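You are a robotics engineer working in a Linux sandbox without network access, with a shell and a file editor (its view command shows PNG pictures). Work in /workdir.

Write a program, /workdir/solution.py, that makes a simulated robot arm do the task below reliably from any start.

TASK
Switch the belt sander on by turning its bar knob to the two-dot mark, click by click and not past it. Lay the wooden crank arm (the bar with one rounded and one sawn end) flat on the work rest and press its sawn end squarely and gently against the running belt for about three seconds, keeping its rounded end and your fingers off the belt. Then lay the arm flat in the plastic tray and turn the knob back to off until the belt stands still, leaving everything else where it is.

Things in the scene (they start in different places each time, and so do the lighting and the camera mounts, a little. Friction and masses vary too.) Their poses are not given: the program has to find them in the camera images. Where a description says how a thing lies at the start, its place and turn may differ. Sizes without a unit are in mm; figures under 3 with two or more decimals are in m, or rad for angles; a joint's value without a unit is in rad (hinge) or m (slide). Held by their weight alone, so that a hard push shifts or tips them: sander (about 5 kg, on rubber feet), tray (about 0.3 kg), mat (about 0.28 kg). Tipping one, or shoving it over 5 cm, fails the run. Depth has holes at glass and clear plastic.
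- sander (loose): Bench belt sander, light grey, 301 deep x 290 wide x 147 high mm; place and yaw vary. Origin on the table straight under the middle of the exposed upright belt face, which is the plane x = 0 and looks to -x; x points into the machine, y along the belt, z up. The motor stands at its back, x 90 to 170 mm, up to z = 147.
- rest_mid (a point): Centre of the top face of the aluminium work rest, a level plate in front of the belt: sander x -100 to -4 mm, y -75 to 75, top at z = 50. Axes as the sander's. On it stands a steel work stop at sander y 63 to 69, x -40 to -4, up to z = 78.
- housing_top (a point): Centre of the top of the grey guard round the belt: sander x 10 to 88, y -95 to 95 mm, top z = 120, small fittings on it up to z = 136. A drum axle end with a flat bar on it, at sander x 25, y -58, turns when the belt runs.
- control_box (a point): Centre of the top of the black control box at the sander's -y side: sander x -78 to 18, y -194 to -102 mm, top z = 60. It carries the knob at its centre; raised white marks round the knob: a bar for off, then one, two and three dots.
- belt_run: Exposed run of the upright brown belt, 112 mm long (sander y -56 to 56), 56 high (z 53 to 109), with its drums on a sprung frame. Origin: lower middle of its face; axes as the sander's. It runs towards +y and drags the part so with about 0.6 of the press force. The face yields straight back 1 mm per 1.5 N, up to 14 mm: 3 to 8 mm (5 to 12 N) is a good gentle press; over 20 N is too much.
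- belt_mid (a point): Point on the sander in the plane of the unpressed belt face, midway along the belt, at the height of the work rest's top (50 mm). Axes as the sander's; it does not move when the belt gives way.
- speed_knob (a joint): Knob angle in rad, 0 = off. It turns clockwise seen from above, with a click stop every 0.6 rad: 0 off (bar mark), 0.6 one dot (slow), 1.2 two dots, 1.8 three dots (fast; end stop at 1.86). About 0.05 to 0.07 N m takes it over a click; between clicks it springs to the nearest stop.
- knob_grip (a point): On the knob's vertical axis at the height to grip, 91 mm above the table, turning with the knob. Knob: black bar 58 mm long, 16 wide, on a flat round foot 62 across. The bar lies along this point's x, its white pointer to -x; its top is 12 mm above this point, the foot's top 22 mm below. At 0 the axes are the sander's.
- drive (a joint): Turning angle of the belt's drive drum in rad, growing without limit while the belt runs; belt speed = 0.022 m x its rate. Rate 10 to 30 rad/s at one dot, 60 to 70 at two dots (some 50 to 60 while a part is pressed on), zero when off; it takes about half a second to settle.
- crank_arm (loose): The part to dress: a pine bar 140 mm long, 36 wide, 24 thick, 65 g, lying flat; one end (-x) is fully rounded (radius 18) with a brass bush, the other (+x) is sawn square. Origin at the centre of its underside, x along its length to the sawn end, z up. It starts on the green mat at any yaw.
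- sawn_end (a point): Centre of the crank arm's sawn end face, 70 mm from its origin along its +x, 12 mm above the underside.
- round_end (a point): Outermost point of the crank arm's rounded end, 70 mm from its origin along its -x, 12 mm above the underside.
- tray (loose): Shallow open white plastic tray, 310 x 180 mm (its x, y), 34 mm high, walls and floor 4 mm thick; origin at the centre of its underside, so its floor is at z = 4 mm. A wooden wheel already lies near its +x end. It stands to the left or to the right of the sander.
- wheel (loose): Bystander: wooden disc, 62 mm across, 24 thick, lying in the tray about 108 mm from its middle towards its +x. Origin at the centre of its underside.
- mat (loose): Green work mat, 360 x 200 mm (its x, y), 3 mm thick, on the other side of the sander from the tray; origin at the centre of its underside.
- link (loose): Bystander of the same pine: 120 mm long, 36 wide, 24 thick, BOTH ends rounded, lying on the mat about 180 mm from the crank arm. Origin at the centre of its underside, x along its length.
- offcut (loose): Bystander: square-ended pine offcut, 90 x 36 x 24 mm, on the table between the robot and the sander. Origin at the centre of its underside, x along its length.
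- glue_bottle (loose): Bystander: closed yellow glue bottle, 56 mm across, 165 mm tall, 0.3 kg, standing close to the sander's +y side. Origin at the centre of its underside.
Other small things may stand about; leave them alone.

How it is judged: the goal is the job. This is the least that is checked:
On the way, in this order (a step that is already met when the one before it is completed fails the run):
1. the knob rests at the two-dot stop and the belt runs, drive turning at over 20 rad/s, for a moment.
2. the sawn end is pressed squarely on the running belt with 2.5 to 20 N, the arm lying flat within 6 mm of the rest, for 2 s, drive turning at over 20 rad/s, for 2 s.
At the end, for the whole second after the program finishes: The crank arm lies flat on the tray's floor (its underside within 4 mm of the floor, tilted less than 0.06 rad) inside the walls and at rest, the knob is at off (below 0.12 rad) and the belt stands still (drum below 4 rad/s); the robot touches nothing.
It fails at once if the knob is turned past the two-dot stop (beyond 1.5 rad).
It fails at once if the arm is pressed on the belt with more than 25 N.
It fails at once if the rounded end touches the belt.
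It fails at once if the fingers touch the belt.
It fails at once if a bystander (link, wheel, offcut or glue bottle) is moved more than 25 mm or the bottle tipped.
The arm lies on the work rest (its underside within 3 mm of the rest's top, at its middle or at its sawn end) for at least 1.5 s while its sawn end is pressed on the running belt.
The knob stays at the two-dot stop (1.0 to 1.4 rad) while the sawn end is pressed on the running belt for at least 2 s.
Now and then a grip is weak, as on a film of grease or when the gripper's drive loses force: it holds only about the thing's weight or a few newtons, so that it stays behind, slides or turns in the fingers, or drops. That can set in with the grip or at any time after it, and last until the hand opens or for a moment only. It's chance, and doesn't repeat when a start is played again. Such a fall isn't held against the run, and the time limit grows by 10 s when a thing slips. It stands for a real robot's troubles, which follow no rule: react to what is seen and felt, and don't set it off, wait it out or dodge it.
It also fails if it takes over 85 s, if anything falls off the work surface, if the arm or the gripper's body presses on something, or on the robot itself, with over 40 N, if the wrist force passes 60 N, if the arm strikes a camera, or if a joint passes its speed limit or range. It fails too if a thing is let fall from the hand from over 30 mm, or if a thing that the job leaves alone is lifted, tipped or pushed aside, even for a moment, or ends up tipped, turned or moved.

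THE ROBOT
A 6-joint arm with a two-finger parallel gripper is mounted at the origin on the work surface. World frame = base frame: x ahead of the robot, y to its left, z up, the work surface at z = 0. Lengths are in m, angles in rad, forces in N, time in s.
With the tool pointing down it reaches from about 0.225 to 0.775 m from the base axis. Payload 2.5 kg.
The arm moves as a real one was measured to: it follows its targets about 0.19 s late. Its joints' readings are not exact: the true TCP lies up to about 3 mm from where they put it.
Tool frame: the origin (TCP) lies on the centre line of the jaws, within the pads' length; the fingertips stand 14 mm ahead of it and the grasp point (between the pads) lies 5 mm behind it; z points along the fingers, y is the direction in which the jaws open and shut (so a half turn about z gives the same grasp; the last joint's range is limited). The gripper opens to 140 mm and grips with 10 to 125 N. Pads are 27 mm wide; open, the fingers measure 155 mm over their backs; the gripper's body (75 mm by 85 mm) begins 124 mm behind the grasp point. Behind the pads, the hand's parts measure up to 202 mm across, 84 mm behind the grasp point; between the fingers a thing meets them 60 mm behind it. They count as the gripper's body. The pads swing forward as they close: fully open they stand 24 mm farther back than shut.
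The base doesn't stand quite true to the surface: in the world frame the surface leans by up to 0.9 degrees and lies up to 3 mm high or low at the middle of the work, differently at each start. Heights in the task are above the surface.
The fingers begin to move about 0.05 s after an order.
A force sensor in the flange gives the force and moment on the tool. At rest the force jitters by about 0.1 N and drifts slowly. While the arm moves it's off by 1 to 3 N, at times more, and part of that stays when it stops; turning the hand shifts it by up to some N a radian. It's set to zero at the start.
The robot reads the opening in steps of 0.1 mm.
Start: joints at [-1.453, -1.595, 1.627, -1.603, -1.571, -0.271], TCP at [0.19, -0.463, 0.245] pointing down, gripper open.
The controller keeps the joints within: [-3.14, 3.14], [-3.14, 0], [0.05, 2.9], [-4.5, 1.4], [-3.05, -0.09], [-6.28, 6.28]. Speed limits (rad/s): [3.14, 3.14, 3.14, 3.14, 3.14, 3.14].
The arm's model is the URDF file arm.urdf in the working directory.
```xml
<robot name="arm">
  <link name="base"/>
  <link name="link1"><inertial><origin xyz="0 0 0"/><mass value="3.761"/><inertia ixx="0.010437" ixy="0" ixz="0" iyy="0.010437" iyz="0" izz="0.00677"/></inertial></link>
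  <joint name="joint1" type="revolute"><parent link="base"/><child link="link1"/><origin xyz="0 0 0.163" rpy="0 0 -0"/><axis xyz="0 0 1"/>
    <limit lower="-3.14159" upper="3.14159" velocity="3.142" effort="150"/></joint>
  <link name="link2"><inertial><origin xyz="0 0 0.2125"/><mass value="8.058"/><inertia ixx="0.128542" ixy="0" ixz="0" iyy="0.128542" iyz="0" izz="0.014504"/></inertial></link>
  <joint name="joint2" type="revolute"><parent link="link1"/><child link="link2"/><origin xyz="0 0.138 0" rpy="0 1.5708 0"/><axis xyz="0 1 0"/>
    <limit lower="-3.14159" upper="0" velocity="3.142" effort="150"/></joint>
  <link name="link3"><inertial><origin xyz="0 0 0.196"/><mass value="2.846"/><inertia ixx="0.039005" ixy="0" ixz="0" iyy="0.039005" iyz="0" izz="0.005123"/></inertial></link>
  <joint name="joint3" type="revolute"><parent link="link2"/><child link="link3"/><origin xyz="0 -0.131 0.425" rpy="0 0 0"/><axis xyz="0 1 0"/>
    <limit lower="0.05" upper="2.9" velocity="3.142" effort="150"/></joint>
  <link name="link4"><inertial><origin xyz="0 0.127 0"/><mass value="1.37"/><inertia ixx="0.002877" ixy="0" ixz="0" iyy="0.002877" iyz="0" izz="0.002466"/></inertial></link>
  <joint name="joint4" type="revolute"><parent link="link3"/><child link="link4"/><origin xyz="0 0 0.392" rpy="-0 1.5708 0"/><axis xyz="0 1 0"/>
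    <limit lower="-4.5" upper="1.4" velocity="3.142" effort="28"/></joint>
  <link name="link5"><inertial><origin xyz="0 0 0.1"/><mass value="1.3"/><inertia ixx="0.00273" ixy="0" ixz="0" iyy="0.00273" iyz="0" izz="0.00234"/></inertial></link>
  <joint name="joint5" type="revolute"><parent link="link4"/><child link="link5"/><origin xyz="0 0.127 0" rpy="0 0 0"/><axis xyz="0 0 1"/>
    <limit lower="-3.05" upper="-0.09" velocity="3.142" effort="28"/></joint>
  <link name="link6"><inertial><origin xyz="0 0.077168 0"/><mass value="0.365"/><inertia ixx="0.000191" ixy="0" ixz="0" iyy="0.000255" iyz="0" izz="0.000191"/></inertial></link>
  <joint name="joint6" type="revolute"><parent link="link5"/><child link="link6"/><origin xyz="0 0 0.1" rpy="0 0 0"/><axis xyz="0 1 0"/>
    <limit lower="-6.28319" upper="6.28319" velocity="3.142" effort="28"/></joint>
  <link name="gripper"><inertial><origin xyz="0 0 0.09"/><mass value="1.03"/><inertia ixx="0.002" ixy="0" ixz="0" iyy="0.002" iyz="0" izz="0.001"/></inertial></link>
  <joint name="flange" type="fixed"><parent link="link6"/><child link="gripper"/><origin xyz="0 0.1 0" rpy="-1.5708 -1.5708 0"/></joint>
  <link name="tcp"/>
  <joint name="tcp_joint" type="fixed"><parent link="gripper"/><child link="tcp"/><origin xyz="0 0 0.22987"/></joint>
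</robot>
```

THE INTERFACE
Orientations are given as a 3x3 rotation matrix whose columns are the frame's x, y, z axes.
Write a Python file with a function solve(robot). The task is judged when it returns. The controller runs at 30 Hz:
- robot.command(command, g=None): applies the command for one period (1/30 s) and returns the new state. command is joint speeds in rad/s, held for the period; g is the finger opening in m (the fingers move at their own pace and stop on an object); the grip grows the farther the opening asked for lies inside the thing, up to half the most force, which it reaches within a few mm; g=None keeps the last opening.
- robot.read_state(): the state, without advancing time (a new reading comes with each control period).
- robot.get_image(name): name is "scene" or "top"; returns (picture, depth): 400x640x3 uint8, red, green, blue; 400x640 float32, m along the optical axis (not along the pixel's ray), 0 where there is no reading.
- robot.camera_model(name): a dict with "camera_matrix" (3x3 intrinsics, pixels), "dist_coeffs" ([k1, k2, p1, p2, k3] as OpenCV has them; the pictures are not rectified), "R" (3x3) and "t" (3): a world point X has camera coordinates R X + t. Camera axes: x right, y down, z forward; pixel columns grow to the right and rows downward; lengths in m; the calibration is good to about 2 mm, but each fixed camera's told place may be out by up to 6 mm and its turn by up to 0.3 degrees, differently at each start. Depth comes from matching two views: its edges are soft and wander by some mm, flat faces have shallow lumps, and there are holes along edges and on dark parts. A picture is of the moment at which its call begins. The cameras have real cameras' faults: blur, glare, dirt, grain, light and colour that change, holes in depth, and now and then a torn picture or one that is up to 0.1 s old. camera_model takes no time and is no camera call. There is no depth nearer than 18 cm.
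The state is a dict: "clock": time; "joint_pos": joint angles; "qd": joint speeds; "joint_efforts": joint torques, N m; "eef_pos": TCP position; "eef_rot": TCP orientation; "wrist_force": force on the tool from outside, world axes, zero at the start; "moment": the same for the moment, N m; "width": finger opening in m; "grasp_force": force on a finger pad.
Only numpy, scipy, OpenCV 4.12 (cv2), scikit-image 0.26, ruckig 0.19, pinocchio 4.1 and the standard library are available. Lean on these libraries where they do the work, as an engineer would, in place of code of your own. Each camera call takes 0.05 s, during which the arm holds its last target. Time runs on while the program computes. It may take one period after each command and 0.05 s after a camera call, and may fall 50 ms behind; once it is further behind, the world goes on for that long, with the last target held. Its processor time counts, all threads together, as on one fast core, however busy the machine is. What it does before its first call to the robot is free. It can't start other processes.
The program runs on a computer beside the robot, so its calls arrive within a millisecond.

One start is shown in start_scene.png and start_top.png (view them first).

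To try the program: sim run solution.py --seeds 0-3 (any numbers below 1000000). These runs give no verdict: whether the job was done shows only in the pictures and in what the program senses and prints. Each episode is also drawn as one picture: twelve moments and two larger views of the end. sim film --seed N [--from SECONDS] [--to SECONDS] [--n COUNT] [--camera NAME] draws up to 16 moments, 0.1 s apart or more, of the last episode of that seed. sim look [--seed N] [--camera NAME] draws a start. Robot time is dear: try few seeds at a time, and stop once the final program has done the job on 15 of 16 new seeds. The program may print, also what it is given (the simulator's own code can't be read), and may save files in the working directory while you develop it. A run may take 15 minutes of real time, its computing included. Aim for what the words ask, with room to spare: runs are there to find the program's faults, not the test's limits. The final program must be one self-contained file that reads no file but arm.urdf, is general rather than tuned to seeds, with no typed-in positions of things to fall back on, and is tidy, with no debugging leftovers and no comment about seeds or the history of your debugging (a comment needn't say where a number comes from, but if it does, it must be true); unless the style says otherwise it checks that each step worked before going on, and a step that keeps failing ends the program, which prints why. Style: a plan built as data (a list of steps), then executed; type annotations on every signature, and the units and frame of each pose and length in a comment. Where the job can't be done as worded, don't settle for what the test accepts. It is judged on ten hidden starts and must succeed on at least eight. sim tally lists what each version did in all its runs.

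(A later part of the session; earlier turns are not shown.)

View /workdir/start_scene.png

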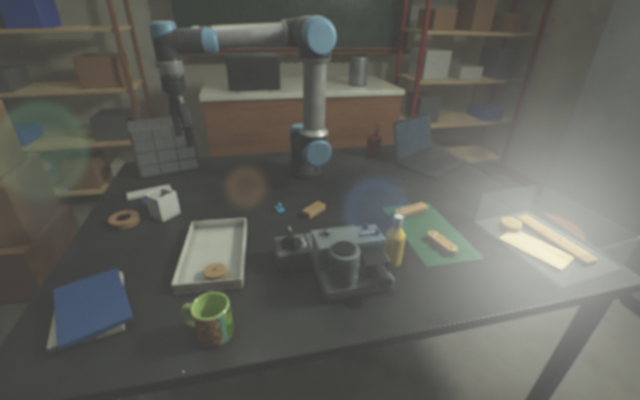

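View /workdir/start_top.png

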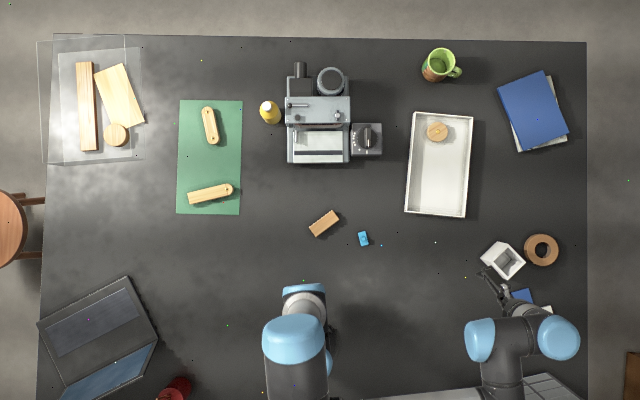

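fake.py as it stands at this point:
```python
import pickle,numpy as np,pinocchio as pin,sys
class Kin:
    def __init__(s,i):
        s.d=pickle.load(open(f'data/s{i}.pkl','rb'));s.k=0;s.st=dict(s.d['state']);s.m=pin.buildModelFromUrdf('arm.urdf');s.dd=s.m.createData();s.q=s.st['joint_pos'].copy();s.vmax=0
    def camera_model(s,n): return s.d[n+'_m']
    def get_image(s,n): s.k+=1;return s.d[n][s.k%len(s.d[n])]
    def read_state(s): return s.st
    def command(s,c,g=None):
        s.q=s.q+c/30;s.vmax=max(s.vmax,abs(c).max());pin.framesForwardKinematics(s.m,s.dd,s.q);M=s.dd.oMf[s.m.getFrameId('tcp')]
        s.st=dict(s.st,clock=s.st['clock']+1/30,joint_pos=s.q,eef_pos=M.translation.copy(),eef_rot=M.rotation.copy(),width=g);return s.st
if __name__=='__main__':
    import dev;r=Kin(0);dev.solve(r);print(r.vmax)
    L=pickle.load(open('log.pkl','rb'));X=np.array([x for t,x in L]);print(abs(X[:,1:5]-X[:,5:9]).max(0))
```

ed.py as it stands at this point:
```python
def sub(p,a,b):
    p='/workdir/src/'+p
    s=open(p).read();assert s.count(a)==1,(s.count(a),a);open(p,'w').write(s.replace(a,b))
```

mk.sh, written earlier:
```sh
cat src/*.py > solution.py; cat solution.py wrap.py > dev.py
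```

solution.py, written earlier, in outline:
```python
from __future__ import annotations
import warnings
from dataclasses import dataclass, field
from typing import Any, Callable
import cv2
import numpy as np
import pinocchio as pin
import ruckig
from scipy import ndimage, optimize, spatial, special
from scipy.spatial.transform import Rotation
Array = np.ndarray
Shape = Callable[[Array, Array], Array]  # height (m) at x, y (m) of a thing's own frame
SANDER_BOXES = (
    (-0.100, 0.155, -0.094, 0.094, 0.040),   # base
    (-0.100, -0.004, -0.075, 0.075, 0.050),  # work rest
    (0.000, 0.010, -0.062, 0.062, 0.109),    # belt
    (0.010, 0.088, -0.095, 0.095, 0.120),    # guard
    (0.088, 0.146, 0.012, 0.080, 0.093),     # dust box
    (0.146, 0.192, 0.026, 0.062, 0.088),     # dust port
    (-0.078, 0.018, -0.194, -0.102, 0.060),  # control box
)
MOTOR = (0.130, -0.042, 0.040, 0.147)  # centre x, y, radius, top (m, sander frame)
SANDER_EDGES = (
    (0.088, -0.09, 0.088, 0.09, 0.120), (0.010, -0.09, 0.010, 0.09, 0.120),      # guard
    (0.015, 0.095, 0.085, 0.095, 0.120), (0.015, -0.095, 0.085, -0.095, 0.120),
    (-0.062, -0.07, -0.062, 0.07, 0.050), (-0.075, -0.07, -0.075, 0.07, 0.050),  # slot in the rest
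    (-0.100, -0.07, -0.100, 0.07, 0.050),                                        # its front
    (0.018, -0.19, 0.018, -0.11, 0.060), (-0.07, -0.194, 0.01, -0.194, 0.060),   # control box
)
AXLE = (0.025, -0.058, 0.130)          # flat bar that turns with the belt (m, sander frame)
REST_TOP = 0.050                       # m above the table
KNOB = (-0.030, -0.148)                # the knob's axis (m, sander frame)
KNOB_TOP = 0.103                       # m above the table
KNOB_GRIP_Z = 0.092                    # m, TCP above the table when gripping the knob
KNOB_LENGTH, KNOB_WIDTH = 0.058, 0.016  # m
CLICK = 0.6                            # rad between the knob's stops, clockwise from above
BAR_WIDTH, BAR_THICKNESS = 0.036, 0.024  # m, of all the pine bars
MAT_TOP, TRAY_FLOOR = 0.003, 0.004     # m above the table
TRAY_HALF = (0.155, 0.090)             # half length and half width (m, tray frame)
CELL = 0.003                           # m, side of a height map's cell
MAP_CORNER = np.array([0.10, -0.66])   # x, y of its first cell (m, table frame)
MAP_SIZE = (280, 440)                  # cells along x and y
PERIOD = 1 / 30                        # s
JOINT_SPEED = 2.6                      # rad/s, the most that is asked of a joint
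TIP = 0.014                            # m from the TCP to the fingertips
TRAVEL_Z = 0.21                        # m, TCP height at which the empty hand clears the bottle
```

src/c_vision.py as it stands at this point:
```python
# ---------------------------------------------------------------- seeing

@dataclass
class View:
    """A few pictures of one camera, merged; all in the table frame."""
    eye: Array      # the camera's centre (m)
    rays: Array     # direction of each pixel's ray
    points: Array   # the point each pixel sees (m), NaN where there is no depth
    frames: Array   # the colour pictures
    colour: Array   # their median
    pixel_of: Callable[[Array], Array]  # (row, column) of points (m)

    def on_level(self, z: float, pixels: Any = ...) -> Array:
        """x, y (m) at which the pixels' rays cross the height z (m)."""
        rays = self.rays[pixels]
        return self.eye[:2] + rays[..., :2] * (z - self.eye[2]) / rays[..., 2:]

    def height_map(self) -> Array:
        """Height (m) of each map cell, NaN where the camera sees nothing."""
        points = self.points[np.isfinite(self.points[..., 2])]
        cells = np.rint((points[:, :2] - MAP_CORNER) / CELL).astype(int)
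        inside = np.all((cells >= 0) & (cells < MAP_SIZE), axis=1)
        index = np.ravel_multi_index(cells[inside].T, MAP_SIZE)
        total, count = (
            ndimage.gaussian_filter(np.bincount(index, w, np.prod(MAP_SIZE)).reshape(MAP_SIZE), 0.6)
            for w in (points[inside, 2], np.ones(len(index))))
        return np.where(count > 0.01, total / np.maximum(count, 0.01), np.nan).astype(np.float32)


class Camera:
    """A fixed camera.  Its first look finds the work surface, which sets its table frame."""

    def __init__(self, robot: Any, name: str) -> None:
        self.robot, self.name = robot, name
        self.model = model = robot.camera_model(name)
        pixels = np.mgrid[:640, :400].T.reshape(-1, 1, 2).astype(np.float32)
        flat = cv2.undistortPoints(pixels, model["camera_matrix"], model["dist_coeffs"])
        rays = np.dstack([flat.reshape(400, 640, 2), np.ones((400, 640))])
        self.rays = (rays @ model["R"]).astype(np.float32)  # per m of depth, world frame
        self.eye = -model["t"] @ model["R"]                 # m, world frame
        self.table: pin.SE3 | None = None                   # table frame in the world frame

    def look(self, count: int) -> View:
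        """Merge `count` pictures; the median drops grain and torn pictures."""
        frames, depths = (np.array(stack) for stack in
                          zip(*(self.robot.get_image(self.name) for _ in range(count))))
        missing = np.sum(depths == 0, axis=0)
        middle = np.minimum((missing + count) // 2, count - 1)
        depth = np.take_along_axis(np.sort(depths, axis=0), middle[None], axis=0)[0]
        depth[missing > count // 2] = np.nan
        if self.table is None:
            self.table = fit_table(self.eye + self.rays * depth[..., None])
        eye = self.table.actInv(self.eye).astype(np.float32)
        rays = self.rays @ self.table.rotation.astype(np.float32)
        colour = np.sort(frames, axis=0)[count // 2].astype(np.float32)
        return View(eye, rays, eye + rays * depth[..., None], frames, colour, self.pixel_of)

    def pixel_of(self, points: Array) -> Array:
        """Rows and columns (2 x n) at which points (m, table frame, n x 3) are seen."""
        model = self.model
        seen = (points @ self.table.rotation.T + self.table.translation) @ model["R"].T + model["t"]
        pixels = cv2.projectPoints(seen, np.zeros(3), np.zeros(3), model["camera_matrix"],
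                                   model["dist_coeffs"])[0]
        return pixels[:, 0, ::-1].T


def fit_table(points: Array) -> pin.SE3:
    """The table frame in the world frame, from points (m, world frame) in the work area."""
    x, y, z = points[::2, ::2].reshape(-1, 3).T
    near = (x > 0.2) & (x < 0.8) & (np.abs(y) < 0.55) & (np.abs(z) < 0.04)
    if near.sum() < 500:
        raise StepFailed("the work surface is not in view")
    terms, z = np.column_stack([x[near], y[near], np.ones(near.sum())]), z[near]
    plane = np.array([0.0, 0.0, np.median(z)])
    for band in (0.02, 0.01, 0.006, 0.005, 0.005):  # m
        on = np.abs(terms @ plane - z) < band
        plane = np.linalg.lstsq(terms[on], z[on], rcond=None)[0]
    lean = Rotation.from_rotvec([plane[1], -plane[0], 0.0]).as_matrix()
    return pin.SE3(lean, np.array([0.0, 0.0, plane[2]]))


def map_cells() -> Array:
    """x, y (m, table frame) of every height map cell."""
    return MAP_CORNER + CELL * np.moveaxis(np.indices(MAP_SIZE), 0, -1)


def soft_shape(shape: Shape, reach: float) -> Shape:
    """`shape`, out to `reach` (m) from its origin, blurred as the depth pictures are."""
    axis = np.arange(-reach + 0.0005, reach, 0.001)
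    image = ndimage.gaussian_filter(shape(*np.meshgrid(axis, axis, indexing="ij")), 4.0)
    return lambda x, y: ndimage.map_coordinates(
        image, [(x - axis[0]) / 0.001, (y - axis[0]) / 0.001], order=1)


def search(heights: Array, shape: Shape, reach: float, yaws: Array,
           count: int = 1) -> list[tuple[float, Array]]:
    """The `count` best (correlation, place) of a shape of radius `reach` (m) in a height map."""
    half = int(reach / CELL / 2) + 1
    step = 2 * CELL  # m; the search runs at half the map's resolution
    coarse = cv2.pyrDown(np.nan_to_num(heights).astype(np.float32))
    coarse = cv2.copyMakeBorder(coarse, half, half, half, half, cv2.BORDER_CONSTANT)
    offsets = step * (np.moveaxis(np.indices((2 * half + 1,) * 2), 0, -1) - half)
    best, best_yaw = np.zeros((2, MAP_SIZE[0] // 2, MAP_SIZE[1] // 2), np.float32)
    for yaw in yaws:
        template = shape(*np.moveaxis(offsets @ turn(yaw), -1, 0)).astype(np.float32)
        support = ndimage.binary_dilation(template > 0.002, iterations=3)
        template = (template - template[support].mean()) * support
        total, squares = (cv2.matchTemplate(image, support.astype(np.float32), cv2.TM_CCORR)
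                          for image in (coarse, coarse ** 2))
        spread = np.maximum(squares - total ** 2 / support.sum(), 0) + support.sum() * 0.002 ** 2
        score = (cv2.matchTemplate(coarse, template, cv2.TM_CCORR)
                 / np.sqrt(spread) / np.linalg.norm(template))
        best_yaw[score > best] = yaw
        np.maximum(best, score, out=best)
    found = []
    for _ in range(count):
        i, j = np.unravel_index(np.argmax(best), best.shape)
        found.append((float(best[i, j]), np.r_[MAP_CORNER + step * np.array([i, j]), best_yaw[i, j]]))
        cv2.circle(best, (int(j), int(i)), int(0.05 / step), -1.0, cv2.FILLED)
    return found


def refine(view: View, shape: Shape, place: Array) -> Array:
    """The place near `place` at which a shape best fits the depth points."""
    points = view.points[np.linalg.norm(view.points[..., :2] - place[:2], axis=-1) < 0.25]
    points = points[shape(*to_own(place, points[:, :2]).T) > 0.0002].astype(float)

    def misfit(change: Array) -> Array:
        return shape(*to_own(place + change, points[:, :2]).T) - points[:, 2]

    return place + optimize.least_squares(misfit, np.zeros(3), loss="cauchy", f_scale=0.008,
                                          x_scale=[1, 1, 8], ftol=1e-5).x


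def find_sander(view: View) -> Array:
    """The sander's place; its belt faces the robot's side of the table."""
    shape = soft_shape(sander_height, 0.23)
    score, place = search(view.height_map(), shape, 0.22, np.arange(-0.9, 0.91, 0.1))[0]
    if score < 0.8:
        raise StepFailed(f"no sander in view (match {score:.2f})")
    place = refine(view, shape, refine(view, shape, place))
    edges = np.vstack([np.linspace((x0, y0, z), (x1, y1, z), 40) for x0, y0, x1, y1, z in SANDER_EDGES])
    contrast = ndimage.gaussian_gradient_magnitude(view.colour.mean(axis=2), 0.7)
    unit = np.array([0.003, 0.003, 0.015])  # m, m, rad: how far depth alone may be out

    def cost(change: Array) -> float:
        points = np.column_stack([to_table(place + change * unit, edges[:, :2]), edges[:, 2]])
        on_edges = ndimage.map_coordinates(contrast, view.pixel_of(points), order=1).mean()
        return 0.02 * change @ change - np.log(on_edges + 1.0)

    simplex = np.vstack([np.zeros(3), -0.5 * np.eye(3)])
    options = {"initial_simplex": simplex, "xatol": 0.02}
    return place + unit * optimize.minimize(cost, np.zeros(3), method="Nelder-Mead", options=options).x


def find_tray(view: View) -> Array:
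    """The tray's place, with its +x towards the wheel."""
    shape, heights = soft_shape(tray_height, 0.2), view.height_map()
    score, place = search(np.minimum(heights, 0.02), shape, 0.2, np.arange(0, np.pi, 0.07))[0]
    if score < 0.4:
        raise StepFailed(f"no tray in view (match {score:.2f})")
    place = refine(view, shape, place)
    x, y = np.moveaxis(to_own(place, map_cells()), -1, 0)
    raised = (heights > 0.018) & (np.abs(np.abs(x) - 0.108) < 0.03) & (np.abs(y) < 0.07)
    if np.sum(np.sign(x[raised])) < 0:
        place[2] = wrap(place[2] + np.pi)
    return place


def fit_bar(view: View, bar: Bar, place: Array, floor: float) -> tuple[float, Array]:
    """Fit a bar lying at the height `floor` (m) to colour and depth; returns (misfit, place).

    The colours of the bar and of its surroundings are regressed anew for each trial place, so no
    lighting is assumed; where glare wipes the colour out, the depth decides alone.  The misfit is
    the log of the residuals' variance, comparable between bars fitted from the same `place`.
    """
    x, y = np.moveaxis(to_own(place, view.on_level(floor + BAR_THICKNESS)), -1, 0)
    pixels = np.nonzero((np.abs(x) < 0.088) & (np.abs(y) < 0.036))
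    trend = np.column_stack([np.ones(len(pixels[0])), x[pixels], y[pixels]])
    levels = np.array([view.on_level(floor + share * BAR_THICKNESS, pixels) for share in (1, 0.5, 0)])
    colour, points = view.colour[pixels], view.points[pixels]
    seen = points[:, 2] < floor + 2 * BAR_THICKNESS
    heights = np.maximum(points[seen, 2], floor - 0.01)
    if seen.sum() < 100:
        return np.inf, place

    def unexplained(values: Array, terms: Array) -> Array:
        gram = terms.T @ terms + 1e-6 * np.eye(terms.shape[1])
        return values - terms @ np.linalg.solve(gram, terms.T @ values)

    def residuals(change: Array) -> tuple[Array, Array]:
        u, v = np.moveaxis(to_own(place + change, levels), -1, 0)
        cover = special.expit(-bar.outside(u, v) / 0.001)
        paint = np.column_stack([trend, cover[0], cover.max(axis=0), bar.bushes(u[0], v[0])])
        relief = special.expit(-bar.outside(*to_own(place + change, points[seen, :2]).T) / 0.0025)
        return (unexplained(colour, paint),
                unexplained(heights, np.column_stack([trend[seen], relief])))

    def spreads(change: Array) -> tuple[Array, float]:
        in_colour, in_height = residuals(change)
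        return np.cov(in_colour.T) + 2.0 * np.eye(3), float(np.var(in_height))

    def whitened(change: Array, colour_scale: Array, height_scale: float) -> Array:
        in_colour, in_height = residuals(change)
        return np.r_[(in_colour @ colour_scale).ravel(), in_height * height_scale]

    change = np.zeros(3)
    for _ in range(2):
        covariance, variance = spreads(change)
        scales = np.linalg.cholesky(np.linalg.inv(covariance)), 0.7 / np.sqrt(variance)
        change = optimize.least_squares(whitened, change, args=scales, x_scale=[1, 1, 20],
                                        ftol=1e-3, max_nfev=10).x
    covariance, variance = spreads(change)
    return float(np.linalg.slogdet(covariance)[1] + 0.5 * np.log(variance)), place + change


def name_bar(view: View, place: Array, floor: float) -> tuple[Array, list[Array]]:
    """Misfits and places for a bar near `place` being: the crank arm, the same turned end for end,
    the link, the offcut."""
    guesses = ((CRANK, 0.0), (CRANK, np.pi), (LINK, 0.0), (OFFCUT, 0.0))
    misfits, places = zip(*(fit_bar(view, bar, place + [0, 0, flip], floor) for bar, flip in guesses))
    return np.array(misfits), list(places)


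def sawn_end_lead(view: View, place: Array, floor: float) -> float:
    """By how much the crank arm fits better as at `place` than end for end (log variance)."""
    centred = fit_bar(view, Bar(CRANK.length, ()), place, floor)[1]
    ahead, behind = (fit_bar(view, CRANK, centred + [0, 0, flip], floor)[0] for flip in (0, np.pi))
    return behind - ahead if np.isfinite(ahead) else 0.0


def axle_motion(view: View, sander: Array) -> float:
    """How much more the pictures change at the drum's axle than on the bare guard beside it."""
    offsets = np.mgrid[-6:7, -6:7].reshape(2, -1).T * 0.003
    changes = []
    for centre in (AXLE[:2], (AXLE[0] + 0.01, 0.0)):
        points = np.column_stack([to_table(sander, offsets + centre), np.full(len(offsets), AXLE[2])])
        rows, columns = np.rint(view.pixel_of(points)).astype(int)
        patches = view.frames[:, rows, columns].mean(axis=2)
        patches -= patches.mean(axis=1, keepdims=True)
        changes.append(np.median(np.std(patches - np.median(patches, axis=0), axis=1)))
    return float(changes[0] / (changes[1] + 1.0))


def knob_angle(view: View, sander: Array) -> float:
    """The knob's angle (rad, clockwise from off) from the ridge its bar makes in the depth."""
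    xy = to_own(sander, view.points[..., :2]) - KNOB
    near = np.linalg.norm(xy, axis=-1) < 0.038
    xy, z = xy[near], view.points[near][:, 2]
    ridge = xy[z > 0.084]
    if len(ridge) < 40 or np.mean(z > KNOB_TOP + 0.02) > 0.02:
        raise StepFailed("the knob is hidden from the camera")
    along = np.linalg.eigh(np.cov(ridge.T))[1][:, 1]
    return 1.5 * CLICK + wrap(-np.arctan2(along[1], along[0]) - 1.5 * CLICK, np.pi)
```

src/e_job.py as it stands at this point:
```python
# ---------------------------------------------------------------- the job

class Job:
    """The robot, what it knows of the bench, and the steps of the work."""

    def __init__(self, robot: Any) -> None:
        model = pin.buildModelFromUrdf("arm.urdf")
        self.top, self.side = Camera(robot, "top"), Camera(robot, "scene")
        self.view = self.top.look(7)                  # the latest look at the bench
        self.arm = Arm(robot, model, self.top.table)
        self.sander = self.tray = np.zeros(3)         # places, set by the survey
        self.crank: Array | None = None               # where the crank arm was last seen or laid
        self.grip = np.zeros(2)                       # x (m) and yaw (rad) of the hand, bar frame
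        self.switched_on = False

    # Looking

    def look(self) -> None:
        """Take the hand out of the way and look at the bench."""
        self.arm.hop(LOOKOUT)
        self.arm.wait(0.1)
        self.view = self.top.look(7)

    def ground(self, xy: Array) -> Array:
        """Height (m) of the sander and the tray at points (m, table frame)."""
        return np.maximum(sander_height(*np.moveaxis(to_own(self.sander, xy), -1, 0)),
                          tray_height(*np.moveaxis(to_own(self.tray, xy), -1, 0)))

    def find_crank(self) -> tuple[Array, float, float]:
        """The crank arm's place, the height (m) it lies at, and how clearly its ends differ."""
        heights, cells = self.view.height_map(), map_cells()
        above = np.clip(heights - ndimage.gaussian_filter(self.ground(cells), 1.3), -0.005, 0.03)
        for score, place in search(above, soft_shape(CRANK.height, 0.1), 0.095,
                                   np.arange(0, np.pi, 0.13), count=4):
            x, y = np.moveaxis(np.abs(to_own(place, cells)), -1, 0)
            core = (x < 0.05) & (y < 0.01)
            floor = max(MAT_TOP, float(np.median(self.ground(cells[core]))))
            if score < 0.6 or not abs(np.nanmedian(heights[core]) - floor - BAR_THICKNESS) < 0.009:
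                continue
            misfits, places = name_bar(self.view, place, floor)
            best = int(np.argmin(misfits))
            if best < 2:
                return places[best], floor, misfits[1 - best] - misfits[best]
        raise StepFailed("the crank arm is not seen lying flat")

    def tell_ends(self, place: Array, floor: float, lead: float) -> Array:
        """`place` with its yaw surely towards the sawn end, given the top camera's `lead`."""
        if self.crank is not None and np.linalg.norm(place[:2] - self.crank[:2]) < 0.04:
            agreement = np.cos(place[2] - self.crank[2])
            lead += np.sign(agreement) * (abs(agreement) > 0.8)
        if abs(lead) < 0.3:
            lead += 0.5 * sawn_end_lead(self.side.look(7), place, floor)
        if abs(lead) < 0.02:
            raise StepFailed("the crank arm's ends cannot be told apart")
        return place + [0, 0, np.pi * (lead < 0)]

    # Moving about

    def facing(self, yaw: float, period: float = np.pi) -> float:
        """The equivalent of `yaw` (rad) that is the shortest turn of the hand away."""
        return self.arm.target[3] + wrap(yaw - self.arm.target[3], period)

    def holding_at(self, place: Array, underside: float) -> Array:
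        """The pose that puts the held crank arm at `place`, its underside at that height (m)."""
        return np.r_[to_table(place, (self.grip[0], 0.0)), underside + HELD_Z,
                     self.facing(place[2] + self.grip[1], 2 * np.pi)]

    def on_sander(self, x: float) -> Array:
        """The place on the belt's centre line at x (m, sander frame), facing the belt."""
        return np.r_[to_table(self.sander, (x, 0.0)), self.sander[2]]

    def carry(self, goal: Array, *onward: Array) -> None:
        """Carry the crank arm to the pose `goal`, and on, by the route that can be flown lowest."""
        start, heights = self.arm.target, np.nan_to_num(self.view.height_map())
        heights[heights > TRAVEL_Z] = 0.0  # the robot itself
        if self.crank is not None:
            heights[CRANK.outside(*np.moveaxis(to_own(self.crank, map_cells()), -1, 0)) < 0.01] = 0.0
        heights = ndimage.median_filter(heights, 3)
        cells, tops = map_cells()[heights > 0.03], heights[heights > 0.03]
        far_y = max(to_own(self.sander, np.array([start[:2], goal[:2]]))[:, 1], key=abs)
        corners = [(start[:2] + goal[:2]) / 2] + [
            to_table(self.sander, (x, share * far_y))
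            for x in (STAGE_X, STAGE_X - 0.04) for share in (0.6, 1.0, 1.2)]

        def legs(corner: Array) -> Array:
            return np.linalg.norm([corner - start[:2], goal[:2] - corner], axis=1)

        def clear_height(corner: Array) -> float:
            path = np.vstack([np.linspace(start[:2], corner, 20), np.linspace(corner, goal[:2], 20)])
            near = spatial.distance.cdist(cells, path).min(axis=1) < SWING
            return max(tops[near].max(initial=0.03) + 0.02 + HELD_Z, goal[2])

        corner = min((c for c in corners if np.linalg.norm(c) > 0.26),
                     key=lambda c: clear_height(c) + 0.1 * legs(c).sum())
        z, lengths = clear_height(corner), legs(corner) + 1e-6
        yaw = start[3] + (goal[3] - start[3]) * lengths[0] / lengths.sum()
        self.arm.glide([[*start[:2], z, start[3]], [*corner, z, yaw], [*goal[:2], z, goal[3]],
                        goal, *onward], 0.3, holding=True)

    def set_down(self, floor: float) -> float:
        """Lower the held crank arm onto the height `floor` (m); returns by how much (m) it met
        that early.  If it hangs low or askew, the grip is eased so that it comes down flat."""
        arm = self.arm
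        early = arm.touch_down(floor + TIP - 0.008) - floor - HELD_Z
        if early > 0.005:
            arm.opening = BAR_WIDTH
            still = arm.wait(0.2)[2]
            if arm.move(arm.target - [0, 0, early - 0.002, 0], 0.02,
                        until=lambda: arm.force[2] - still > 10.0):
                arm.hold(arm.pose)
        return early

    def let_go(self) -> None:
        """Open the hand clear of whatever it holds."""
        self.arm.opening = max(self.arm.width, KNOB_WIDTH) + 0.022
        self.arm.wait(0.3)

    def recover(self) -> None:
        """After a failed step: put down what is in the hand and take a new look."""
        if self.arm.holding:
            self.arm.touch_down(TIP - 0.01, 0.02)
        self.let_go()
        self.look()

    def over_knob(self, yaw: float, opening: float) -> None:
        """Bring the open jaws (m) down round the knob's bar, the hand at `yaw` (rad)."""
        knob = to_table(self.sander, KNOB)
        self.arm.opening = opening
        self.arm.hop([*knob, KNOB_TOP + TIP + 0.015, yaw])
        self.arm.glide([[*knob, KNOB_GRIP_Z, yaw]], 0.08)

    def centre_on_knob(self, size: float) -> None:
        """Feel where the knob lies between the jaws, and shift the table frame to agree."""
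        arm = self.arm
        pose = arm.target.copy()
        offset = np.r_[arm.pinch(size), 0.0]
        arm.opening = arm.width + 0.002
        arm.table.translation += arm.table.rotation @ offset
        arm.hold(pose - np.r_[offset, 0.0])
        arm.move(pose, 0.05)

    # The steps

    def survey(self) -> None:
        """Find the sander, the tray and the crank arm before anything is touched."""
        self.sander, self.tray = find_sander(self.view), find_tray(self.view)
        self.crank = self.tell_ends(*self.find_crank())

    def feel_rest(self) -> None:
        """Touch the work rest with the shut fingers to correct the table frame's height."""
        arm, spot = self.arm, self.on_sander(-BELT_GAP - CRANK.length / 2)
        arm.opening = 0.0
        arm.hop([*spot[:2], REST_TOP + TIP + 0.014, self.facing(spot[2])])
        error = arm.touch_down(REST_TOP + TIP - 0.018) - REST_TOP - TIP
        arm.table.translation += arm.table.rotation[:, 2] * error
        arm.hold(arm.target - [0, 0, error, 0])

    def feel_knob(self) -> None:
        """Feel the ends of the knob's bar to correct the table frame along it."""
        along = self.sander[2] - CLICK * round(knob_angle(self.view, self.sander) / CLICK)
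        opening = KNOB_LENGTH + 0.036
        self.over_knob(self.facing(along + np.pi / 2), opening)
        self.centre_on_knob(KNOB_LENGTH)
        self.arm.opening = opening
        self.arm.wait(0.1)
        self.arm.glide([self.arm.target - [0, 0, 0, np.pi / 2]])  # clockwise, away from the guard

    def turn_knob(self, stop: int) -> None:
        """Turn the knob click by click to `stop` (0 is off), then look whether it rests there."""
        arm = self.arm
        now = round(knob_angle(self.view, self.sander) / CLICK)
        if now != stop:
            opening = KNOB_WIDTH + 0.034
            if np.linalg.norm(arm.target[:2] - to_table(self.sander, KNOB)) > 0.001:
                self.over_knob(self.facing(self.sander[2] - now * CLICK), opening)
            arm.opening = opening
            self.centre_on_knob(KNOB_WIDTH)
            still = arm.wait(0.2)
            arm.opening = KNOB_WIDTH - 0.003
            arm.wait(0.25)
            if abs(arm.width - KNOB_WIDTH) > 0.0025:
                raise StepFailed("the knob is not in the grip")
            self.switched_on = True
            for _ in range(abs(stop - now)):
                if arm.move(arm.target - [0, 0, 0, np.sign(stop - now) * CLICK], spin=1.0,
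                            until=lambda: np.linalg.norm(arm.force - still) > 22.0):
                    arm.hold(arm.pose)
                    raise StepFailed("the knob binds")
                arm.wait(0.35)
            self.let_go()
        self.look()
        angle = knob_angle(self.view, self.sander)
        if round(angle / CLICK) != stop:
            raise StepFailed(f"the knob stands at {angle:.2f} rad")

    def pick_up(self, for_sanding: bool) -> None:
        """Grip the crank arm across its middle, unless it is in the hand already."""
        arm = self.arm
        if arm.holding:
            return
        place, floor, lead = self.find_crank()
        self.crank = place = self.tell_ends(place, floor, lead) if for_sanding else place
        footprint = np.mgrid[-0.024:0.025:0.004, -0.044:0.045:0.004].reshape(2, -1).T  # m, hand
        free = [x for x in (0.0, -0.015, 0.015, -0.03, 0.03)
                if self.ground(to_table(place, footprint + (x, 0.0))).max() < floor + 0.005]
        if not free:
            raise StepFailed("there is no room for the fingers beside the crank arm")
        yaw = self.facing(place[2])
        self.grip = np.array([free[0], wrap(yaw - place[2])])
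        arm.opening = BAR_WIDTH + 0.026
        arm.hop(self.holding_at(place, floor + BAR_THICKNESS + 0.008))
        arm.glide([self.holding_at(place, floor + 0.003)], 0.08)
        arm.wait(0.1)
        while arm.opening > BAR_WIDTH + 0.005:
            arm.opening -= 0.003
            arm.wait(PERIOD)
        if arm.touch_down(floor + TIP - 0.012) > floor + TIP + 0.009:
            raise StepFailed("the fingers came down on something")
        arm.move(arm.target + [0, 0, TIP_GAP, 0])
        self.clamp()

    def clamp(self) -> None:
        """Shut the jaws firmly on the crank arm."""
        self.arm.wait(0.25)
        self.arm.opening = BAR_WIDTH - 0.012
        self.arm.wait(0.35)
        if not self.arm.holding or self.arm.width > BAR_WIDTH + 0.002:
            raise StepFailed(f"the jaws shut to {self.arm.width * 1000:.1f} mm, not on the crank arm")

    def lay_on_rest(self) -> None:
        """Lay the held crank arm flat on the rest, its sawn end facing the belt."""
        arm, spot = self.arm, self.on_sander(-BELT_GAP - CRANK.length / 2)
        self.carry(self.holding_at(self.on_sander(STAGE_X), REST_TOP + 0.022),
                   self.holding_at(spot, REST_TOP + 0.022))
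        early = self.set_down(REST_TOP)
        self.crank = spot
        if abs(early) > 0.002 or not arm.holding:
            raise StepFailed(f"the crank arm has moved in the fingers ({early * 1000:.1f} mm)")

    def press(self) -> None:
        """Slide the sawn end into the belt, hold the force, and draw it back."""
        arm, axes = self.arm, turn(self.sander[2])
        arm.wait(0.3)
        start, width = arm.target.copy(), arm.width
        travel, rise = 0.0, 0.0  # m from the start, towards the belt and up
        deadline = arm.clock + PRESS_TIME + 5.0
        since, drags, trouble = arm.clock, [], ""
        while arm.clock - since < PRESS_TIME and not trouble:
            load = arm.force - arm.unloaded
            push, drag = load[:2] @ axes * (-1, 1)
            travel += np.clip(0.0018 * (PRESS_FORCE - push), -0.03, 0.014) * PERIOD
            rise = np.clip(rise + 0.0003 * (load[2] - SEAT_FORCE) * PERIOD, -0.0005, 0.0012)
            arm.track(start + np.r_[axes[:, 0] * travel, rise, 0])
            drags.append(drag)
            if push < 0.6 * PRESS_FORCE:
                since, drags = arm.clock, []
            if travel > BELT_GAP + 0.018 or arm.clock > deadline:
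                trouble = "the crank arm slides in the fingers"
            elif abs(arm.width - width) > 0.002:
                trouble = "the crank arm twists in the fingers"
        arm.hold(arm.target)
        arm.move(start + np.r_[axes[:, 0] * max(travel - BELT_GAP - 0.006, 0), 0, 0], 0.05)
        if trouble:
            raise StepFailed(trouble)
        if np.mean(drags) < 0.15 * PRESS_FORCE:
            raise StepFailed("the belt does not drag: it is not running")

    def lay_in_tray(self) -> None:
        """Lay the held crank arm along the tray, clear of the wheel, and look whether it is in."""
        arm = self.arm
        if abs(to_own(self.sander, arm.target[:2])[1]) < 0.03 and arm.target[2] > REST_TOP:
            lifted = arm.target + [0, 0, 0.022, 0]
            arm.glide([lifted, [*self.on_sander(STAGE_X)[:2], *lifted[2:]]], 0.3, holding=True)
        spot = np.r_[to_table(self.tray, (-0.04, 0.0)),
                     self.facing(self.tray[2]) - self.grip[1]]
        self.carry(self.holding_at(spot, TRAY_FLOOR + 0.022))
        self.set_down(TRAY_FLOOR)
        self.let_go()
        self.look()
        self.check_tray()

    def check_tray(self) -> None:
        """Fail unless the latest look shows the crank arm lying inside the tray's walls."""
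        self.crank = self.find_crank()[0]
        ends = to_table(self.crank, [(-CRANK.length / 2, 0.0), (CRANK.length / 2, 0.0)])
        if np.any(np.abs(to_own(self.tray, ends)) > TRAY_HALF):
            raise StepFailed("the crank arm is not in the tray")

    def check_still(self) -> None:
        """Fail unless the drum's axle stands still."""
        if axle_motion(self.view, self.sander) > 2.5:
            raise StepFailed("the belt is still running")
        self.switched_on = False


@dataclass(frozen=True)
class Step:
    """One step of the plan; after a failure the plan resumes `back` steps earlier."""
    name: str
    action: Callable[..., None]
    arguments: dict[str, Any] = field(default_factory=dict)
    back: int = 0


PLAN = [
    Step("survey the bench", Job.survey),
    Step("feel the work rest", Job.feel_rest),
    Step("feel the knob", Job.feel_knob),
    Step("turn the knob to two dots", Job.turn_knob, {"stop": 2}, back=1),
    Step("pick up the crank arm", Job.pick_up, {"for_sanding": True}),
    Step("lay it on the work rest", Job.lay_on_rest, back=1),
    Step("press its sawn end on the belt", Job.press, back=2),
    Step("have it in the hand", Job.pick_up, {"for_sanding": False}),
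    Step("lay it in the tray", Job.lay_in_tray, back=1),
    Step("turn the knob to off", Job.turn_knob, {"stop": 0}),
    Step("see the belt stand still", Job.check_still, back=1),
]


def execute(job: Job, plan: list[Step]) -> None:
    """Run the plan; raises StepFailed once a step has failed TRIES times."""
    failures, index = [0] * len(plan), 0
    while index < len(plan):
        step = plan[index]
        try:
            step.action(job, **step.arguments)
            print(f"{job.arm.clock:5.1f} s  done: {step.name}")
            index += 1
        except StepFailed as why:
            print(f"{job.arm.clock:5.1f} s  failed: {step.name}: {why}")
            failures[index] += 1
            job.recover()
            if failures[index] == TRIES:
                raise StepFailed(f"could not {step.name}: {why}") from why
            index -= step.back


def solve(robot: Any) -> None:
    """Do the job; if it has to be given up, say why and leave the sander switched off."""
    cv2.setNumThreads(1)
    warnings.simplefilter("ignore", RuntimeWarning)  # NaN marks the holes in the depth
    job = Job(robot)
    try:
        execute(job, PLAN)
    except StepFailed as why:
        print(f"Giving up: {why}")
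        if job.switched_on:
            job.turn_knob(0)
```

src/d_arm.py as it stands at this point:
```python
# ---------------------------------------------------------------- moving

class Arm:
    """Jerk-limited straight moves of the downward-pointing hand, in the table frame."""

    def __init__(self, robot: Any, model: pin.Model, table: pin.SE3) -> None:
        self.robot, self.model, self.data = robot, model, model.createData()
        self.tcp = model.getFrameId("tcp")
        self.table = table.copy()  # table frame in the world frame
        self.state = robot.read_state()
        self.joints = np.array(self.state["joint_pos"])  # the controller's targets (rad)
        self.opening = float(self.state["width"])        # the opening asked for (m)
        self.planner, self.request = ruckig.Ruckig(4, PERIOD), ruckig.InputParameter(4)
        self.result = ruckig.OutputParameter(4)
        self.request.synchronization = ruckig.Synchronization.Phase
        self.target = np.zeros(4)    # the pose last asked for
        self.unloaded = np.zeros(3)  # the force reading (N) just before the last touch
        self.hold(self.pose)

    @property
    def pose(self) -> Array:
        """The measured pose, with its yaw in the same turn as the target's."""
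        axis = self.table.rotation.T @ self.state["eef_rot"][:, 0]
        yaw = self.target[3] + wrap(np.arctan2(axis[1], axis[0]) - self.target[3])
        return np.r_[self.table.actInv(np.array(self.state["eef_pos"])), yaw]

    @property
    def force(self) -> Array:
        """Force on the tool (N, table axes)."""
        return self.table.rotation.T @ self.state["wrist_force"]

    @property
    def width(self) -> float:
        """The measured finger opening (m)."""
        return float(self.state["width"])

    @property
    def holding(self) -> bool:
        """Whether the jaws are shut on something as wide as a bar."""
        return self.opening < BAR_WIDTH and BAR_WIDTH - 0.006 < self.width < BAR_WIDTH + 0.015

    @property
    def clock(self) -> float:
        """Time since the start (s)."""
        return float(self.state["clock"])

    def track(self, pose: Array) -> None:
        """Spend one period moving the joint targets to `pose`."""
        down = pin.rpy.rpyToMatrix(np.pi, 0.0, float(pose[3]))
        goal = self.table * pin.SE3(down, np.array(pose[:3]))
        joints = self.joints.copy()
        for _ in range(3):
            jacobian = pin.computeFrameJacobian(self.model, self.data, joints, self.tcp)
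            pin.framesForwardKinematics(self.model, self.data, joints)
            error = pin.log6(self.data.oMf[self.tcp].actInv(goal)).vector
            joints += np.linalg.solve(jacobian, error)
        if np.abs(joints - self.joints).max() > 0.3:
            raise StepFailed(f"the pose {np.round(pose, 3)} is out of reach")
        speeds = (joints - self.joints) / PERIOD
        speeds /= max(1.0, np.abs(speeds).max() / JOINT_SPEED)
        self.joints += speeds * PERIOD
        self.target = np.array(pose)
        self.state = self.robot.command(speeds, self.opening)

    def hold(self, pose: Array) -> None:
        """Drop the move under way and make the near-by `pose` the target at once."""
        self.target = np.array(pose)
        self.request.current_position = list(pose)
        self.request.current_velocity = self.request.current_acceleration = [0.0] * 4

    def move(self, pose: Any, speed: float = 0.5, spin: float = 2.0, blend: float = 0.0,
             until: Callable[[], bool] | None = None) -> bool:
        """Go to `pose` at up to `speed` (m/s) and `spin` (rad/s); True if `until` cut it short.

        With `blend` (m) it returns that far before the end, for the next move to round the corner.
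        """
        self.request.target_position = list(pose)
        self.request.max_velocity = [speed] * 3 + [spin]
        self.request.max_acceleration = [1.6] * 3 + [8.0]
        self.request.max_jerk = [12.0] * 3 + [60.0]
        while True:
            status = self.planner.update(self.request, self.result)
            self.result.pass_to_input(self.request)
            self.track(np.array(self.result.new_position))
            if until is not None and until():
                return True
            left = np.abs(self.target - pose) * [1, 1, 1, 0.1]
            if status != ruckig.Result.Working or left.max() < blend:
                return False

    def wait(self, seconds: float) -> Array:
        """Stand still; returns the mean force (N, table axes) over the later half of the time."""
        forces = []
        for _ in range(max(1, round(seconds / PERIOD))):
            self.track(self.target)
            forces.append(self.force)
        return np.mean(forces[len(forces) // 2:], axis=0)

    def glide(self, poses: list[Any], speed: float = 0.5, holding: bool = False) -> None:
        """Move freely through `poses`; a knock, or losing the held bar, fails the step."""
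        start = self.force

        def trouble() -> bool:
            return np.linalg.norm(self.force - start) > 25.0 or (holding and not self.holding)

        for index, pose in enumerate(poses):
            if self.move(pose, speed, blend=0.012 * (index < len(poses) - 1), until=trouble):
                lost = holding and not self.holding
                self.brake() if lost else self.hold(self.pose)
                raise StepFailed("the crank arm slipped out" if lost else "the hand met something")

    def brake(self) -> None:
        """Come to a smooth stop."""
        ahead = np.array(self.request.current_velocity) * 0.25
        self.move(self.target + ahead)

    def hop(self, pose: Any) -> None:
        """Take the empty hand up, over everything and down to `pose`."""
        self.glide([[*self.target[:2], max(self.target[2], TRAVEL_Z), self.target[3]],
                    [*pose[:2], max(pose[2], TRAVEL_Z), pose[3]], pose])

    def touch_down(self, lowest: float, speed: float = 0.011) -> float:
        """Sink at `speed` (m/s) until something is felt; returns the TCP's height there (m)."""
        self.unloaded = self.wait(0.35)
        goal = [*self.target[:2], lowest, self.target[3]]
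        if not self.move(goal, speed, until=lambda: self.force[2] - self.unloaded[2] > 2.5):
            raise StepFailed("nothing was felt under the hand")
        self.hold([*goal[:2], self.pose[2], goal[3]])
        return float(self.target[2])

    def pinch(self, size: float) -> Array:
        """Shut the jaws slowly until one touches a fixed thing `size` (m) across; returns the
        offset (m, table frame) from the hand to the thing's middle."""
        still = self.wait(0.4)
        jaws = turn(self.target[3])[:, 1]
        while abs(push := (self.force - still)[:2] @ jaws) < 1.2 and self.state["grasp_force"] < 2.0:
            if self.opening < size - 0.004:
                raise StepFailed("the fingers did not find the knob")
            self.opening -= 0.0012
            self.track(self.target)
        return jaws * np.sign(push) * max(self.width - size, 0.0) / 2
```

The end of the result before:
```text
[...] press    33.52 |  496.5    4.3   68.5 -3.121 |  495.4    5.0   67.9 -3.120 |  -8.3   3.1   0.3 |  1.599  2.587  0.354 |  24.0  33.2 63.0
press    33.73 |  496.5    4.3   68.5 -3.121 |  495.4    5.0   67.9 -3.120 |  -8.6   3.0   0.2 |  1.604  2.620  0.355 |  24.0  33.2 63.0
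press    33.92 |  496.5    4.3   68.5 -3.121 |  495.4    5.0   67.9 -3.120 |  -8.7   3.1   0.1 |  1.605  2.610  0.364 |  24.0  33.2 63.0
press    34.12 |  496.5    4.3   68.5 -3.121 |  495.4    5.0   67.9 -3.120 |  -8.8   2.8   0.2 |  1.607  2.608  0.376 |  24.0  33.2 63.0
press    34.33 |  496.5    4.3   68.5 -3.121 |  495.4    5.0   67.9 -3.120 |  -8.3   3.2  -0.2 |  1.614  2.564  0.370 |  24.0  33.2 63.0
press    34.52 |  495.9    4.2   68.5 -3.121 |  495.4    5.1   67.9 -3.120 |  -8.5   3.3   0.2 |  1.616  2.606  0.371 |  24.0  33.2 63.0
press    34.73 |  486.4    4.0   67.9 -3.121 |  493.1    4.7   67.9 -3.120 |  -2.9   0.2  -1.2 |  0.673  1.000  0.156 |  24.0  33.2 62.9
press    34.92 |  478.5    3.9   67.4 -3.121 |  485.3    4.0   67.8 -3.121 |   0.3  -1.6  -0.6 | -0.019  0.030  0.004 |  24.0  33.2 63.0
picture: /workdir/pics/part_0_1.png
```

```bash
cd /workdir; cat > t4.py <<'E'
from fake import *
import solution as S,glob
from solution import *
def metric(view,sander):
    offsets = np.mgrid[-6:7, -6:7].reshape(2, -1).T * 0.003
    points = np.column_stack([to_table(sander, offsets + AXLE[:2]+np.array([.003,0])), np.full(len(offsets), AXLE[2])])
    rows, columns = np.rint(view.pixel_of(points)).astype(int)
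    p = view.frames[:, rows, columns].mean(axis=2).reshape(-1,13,13)
    p = ndimage.gaussian_filter(p,(0,.8,.8))
    p -= p.mean(axis=2,keepdims=True)
    p=p.reshape(len(p),-1)
    C=np.corrcoef(p)
    return np.percentile(C[np.triu_indices(len(p),1)],40).round(3)
print([metric((j:=S.Job(Kin(i))).view,find_sander(j.view)) for i in range(12)])
class R:
    def __init__(s,f): s.im,s.m=pickle.load(open(f,'rb'));s.im=[x for n,x in s.im if n=='top']
    def camera_model(s,n): return s.m[n]
    def get_image(s,n): return s.im.pop(0)
for f in glob.glob('logs/*.img'):
    r=R(f);c=Camera(r,'top');v=c.look(7);s=find_sander(v);o=[metric(v,s)]
    while r.im: o.append(metric(c.look(7),s))
    print(np.array(o))
E
OMP_NUM_THREADS=1 python3 t4.py
```

```text
[np.float64(1.0), np.float64(0.995), np.float64(1.0), np.float64(0.999), np.float64(1.0), np.float64(0.995), np.float64(0.993), np.float64(1.0), np.float64(0.999), np.float64(0.985), np.float64(0.918), np.float64(0.999)]
[0.999 0.945 0.691 0.636 0.998]
[1.    0.73  0.648 1.   ]
[0.995 0.736 0.644 0.991]
[1.    0.855 0.668 0.999]
[1.    0.765 0.609 1.   ]
```

```bash
cd /workdir; python3 - <<'E'
from ed import sub
import re
p='src/c_vision.py';s=open(p).read()
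a=s.index('def axle_motion');b=s.index('def knob_angle')
s=s[:a]+'''def axle_stillness(view: View, sander: Array) -> float:
    """Correlation between the pictures of the flat bar on the drum's axle; near 1 if it stands."""
    offsets = np.mgrid[-6:7, -6:7].reshape(2, -1).T * 0.003  # m
    points = np.column_stack([to_table(sander, offsets + AXLE[:2]), np.full(len(offsets), AXLE[2])])
    rows, columns = np.rint(view.pixel_of(points)).astype(int)
    patches = view.frames[:, rows, columns].mean(axis=2).reshape(-1, 13, 13)
    patches = ndimage.gaussian_filter(patches, (0, 0.8, 0.8))
    patches -= patches.mean(axis=2, keepdims=True)  # flicker runs along the rows
    correlation = np.corrcoef(patches.reshape(len(patches), -1))
    return float(np.median(correlation[np.triu_indices(len(patches), 1)]))


'''+s[b:]
open(p,'w').write(s)
sub('e_job.py','axle_motion(self.view, self.sander) > 2.5','axle_stillness(self.view, self.sander) < 0.85')
sub('e_job.py','abs(arm.width - KNOB_WIDTH) > 0.0025','arm.squeeze < 1.0 or arm.width > KNOB_WIDTH + 0.003')
sub('d_arm.py','self.state["grasp_force"] < 2.0','self.squeeze < 2.0')
sub('d_arm.py','''    @property
    def holding(''','''    @property
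    def squeeze(self) -> float:
        """The force on a finger pad (N)."""
        return float(self.state["grasp_force"])

    @property
    def holding(''')
sub('e_job.py','''            elif abs(arm.width - width) > 0.002:
''','''            elif arm.squeeze < FIRM_GRIP:
                trouble = f"the grip has gone weak ({arm.squeeze:.0f} N)"
            elif arm.width > width + 0.002:
''')
sub('b_const.py','TRIES =','FIRM_GRIP = 25.0                       # N on a pad, the least that resists the belt\'s drag\nTRIES =')
E
sed -i 's/axle_motion/axle_stillness/' wrap.py; sh mk.sh; sim run dev.py --seeds 5-12 > r.txt; grep -vE "done:|touch_down|find_sander|drawn" r.txt
```

```text
seed 5: ran (54.97 s, 1.53 s of it while the program computed)
  peaks (forces smoothed over 0.04 s; joint_speed as a share of its limit): {'wrist_N': 20.21, 'joint_speed': 0.81}
  printed:
            . find_crank ([0.558, -0.327, 0.084], 0.003, 1.4)
            . pinch [ 0.8 -0. ]
            . pinch [-0.1 -1. ]
            . look knob 1.20 axle 0.75
            . find_crank ([0.558, -0.327, 0.084], 0.003, 1.46)
            . set_down -0.8
            . set_down -0.9
            . look knob 1.18 axle 0.69
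            . find_crank ([0.442, 0.423, 6.173], 0.004, 0.96)
            . pinch [0.4 0.1]
            . look knob -0.07 axle 1.00
    log logs/4418136708
seed 6: ran (54.14 s, 1.71 s of it while the program computed)
  peaks (forces smoothed over 0.04 s; joint_speed as a share of its limit): {'wrist_N': 17.11, 'joint_speed': 0.79}
  printed:
            . find_crank ([0.457, -0.331, 1.321], 0.003, 1.38)
            . pinch [ 2.  -0.1]
            . pinch [0.  1.6]
            . look knob 1.26 axle 0.85
            . find_crank ([0.457, -0.331, 1.323], 0.003, 1.33)
            . set_down -0.6
            . set_down 1.3
            . look knob 1.26 axle 0.69
            . find_crank ([0.515, 0.372, 6.241], 0.004, 0.45)
            . pinch [0. 0.]
            . look knob 0.07 axle 0.99
    log logs/4413507810
seed 7: ran (53.45 s, 1.15 s of it while the program computed)
  peaks (forces smoothed over 0.04 s; joint_speed as a share of its limit): {'wrist_N': 21.53, 'joint_speed': 0.76}
  printed:
            . find_crank ([0.427, 0.317, 2.307], 0.003, 0.94)
            . pinch [-0.8  0. ]
            . pinch [0.1 1. ]
            . look knob 1.14 axle 0.78
            . find_crank ([0.427, 0.317, 2.307], 0.003, 0.94)
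            . set_down -0.9
            . set_down -1.0
            . look knob 1.16 axle 0.70
            . find_crank ([0.458, -0.422, 0.064], 0.004, 1.62)
            . pinch [-0. -0.]
            . look knob 0.03 axle 1.00
    log logs/4410313386
seed 8: stopped at 43.24 s: the program stopped with an error, or used up its computing time (43.24 s, 1.23 s of it while the program computed)
  peaks (forces smoothed over 0.04 s; joint_speed as a share of its limit): {'wrist_N': 17.51, 'joint_speed': 0.78}
  printed:
    Traceback (most recent call last):
      File "/workdir/dev.py", line 930, in solve
        try: _solve(r)
             ~~~~~~^^^
      File "/workdir/dev.py", line 894, in solve
        execute(job, PLAN)
        ~~~~~~~^^^^^^^^^^^
      File "/workdir/dev.py", line 876, in execute
        step.action(job, **step.arguments)
        ~~~~~~~~~~~^^^^^^^^^^^^^^^^^^^^^^^
      File "/workdir/dev.py", line 723, in turn_knob
        self.over_knob(self.facing(self.sander[2] - now * CLICK), opening)
        ~~~~~~~~~~~~~~^^^^^^^^^^^^^^^^^^^^^^^^^^^^^^^^^^^^^^^^^^^^^^^^^^^^
      File "/workdir/dev.py", line 677, in over_knob
        self.arm.hop([*knob, KNOB_TOP + TIP + 0.015, yaw])
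        ~~~~~~~~~~~~^^^^^^^^^^^^^^^^^^^^^^^^^^^^^^^^^^^^^^
      File "/workdir/dev.py", line 524, in hop
        self.glide([[*self.target[:2], max(self.target[2], TRAVEL_Z), self.target[3]],
        ~~~~~~~~~~^^^^^^^^^^^^^^^^^^^^^^^^^^^^^^^^^^^^^^^^^^^^^^^^^^^^^^^^^^^^^^^^^^^^
      File "/workdir/dev.py", line 512, in glide
        if self.move(pose, speed, blend=0.012 * (index < len(poses) - 1), until=trouble):
           ~~~~~~~~~^^^^^^^^^^^^^^^^^^^^^^^^^^^^^^^^^^^^^^^^^^^^^^^^^^^^^^^^^^^^^^^^^^^^
      File "/workdir/dev.py", line 487, in move
        status = self.planner.update(self.request, self.result)
    ruckig.RuckigError: 
    [ruckig] error in step 2 in dof: 3 for t sync: 0.000000 input: 
    inp.synchronization = Synchronization.Phase
    inp.current_position = [0.3300000000000001, -0.4999999999999998, 0.245, -1.199999999999999]
    inp.current_velocity = [0, -1.387778780781446e-17, -1.040834085586084e-17, 4.440892098500626e-16]
    inp.current_acceleration = [0, 0, 0, 0]
    inp.target_position = [0.3300000000000001, -0.4999999999999998, 0.245, -1.199999999999999]
    inp.target_velocity = [0, 0, 0, 0]
    inp.target_acceleration = [0, 0, 0, 0]
    inp.max_velocity = [0.5, 0.5, 0.5, 2]
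    inp.max_acceleration = [1.6, 1.6, 1.6, 8]
    inp.max_jerk = [12, 12, 12, 60]
    inp.max_position = [inf, inf, inf, inf]
    inp.min_position = [-inf, -inf, -inf, -inf]
    
            . find_crank ([0.471, -0.34, 3.179], 0.003, 1.96)
            . pinch [0. 0.]
            . pinch [-0.1  1. ]
            . look knob 1.20 axle 0.84
            . find_crank ([0.471, -0.34, 3.18], 0.003, 2.06)
            . set_down -0.6
            . set_down -0.2
            . look knob 1.20 axle 0.81
            . find_crank ([0.542, 0.301, -0.049], 0.004, 0.68)
    log logs/4380436774
seed 9: ran (54.29 s, 1.89 s of it while the program computed)
  peaks (forces smoothed over 0.04 s; joint_speed as a share of its limit): {'wrist_N': 23.57, 'joint_speed': 0.79}
  printed:
            . find_crank ([0.407, -0.361, 2.946], 0.003, 0.77)
            . pinch [-6.2 -0.4]
            . pinch [ 0.2 -2.8]
            . look knob 1.17 axle 0.66
            . find_crank ([0.407, -0.361, 2.949], 0.003, 0.79)
            . set_down -0.8
            . set_down -0.5
            . look knob 1.09 axle 0.65
            . find_crank ([0.453, 0.393, 0.089], 0.004, 0.83)
            . pinch [-0. -0.]
            . look knob -0.05 axle 0.98
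    log logs/4583044056
seed 10: ran (53.99 s, 1.72 s of it while the program computed)
  peaks (forces smoothed over 0.04 s; joint_speed as a share of its limit): {'wrist_N': 18.88, 'joint_speed': 0.77}
  printed:
            . find_crank ([0.458, 0.307, 2.555], 0.003, 1.15)
            . pinch [ 0.2 -0. ]
            . pinch [-0.1 -1. ]
            . look knob 1.08 axle 0.77
            . find_crank ([0.458, 0.307, 2.556], 0.003, 1.19)
            . set_down -0.6
            . set_down 0.6
            . look knob 1.08 axle 0.80
            . find_crank ([0.479, -0.37, 0.042], 0.004, 1.15)
            . pinch [0. 0.]
            . look knob 0.05 axle 1.00
    log logs/4608227800
seed 11: ran (53.76 s, 1.62 s of it while the program computed)
  peaks (forces smoothed over 0.04 s; joint_speed as a share of its limit): {'wrist_N': 14.64, 'joint_speed': 0.76}
  printed:
            . find_crank ([0.406, -0.402, 4.669], 0.003, 0.73)
            . pinch [ 5.6 -0.6]
            . pinch [0.  0.4]
            . look knob 1.21 axle 0.75
            . find_crank ([0.406, -0.402, 4.67], 0.003, 0.85)
            . set_down -0.6
            . set_down -0.3
            . look knob 1.19 axle 0.61
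            . find_crank ([0.463, 0.322, -0.051], 0.004, 0.39)
            . pinch [0.4 0.1]
            . look knob -0.01 axle 0.98
    log logs/4611523206
seed 12: ran (52.88 s, 1.25 s of it while the program computed)
  peaks (forces smoothed over 0.04 s; joint_speed as a share of its limit): {'wrist_N': 25.82, 'joint_speed': 0.77}
  printed:
            . find_crank ([0.417, 0.287, 4.717], 0.003, 0.87)
            . pinch [-0.2  0. ]
            . pinch [-0.4 -5.2]
            . look knob 1.20 axle 0.80
            . find_crank ([0.417, 0.287, 4.716], 0.003, 0.97)
            . set_down -0.9
            . set_down 0.6
            . look knob 1.19 axle 0.69
            . find_crank ([0.456, -0.375, 6.201], 0.004, 0.99)
            . pinch [-0. -0.]
            . look knob 0.00 axle 1.00
    log logs/4613622359
8 run
```

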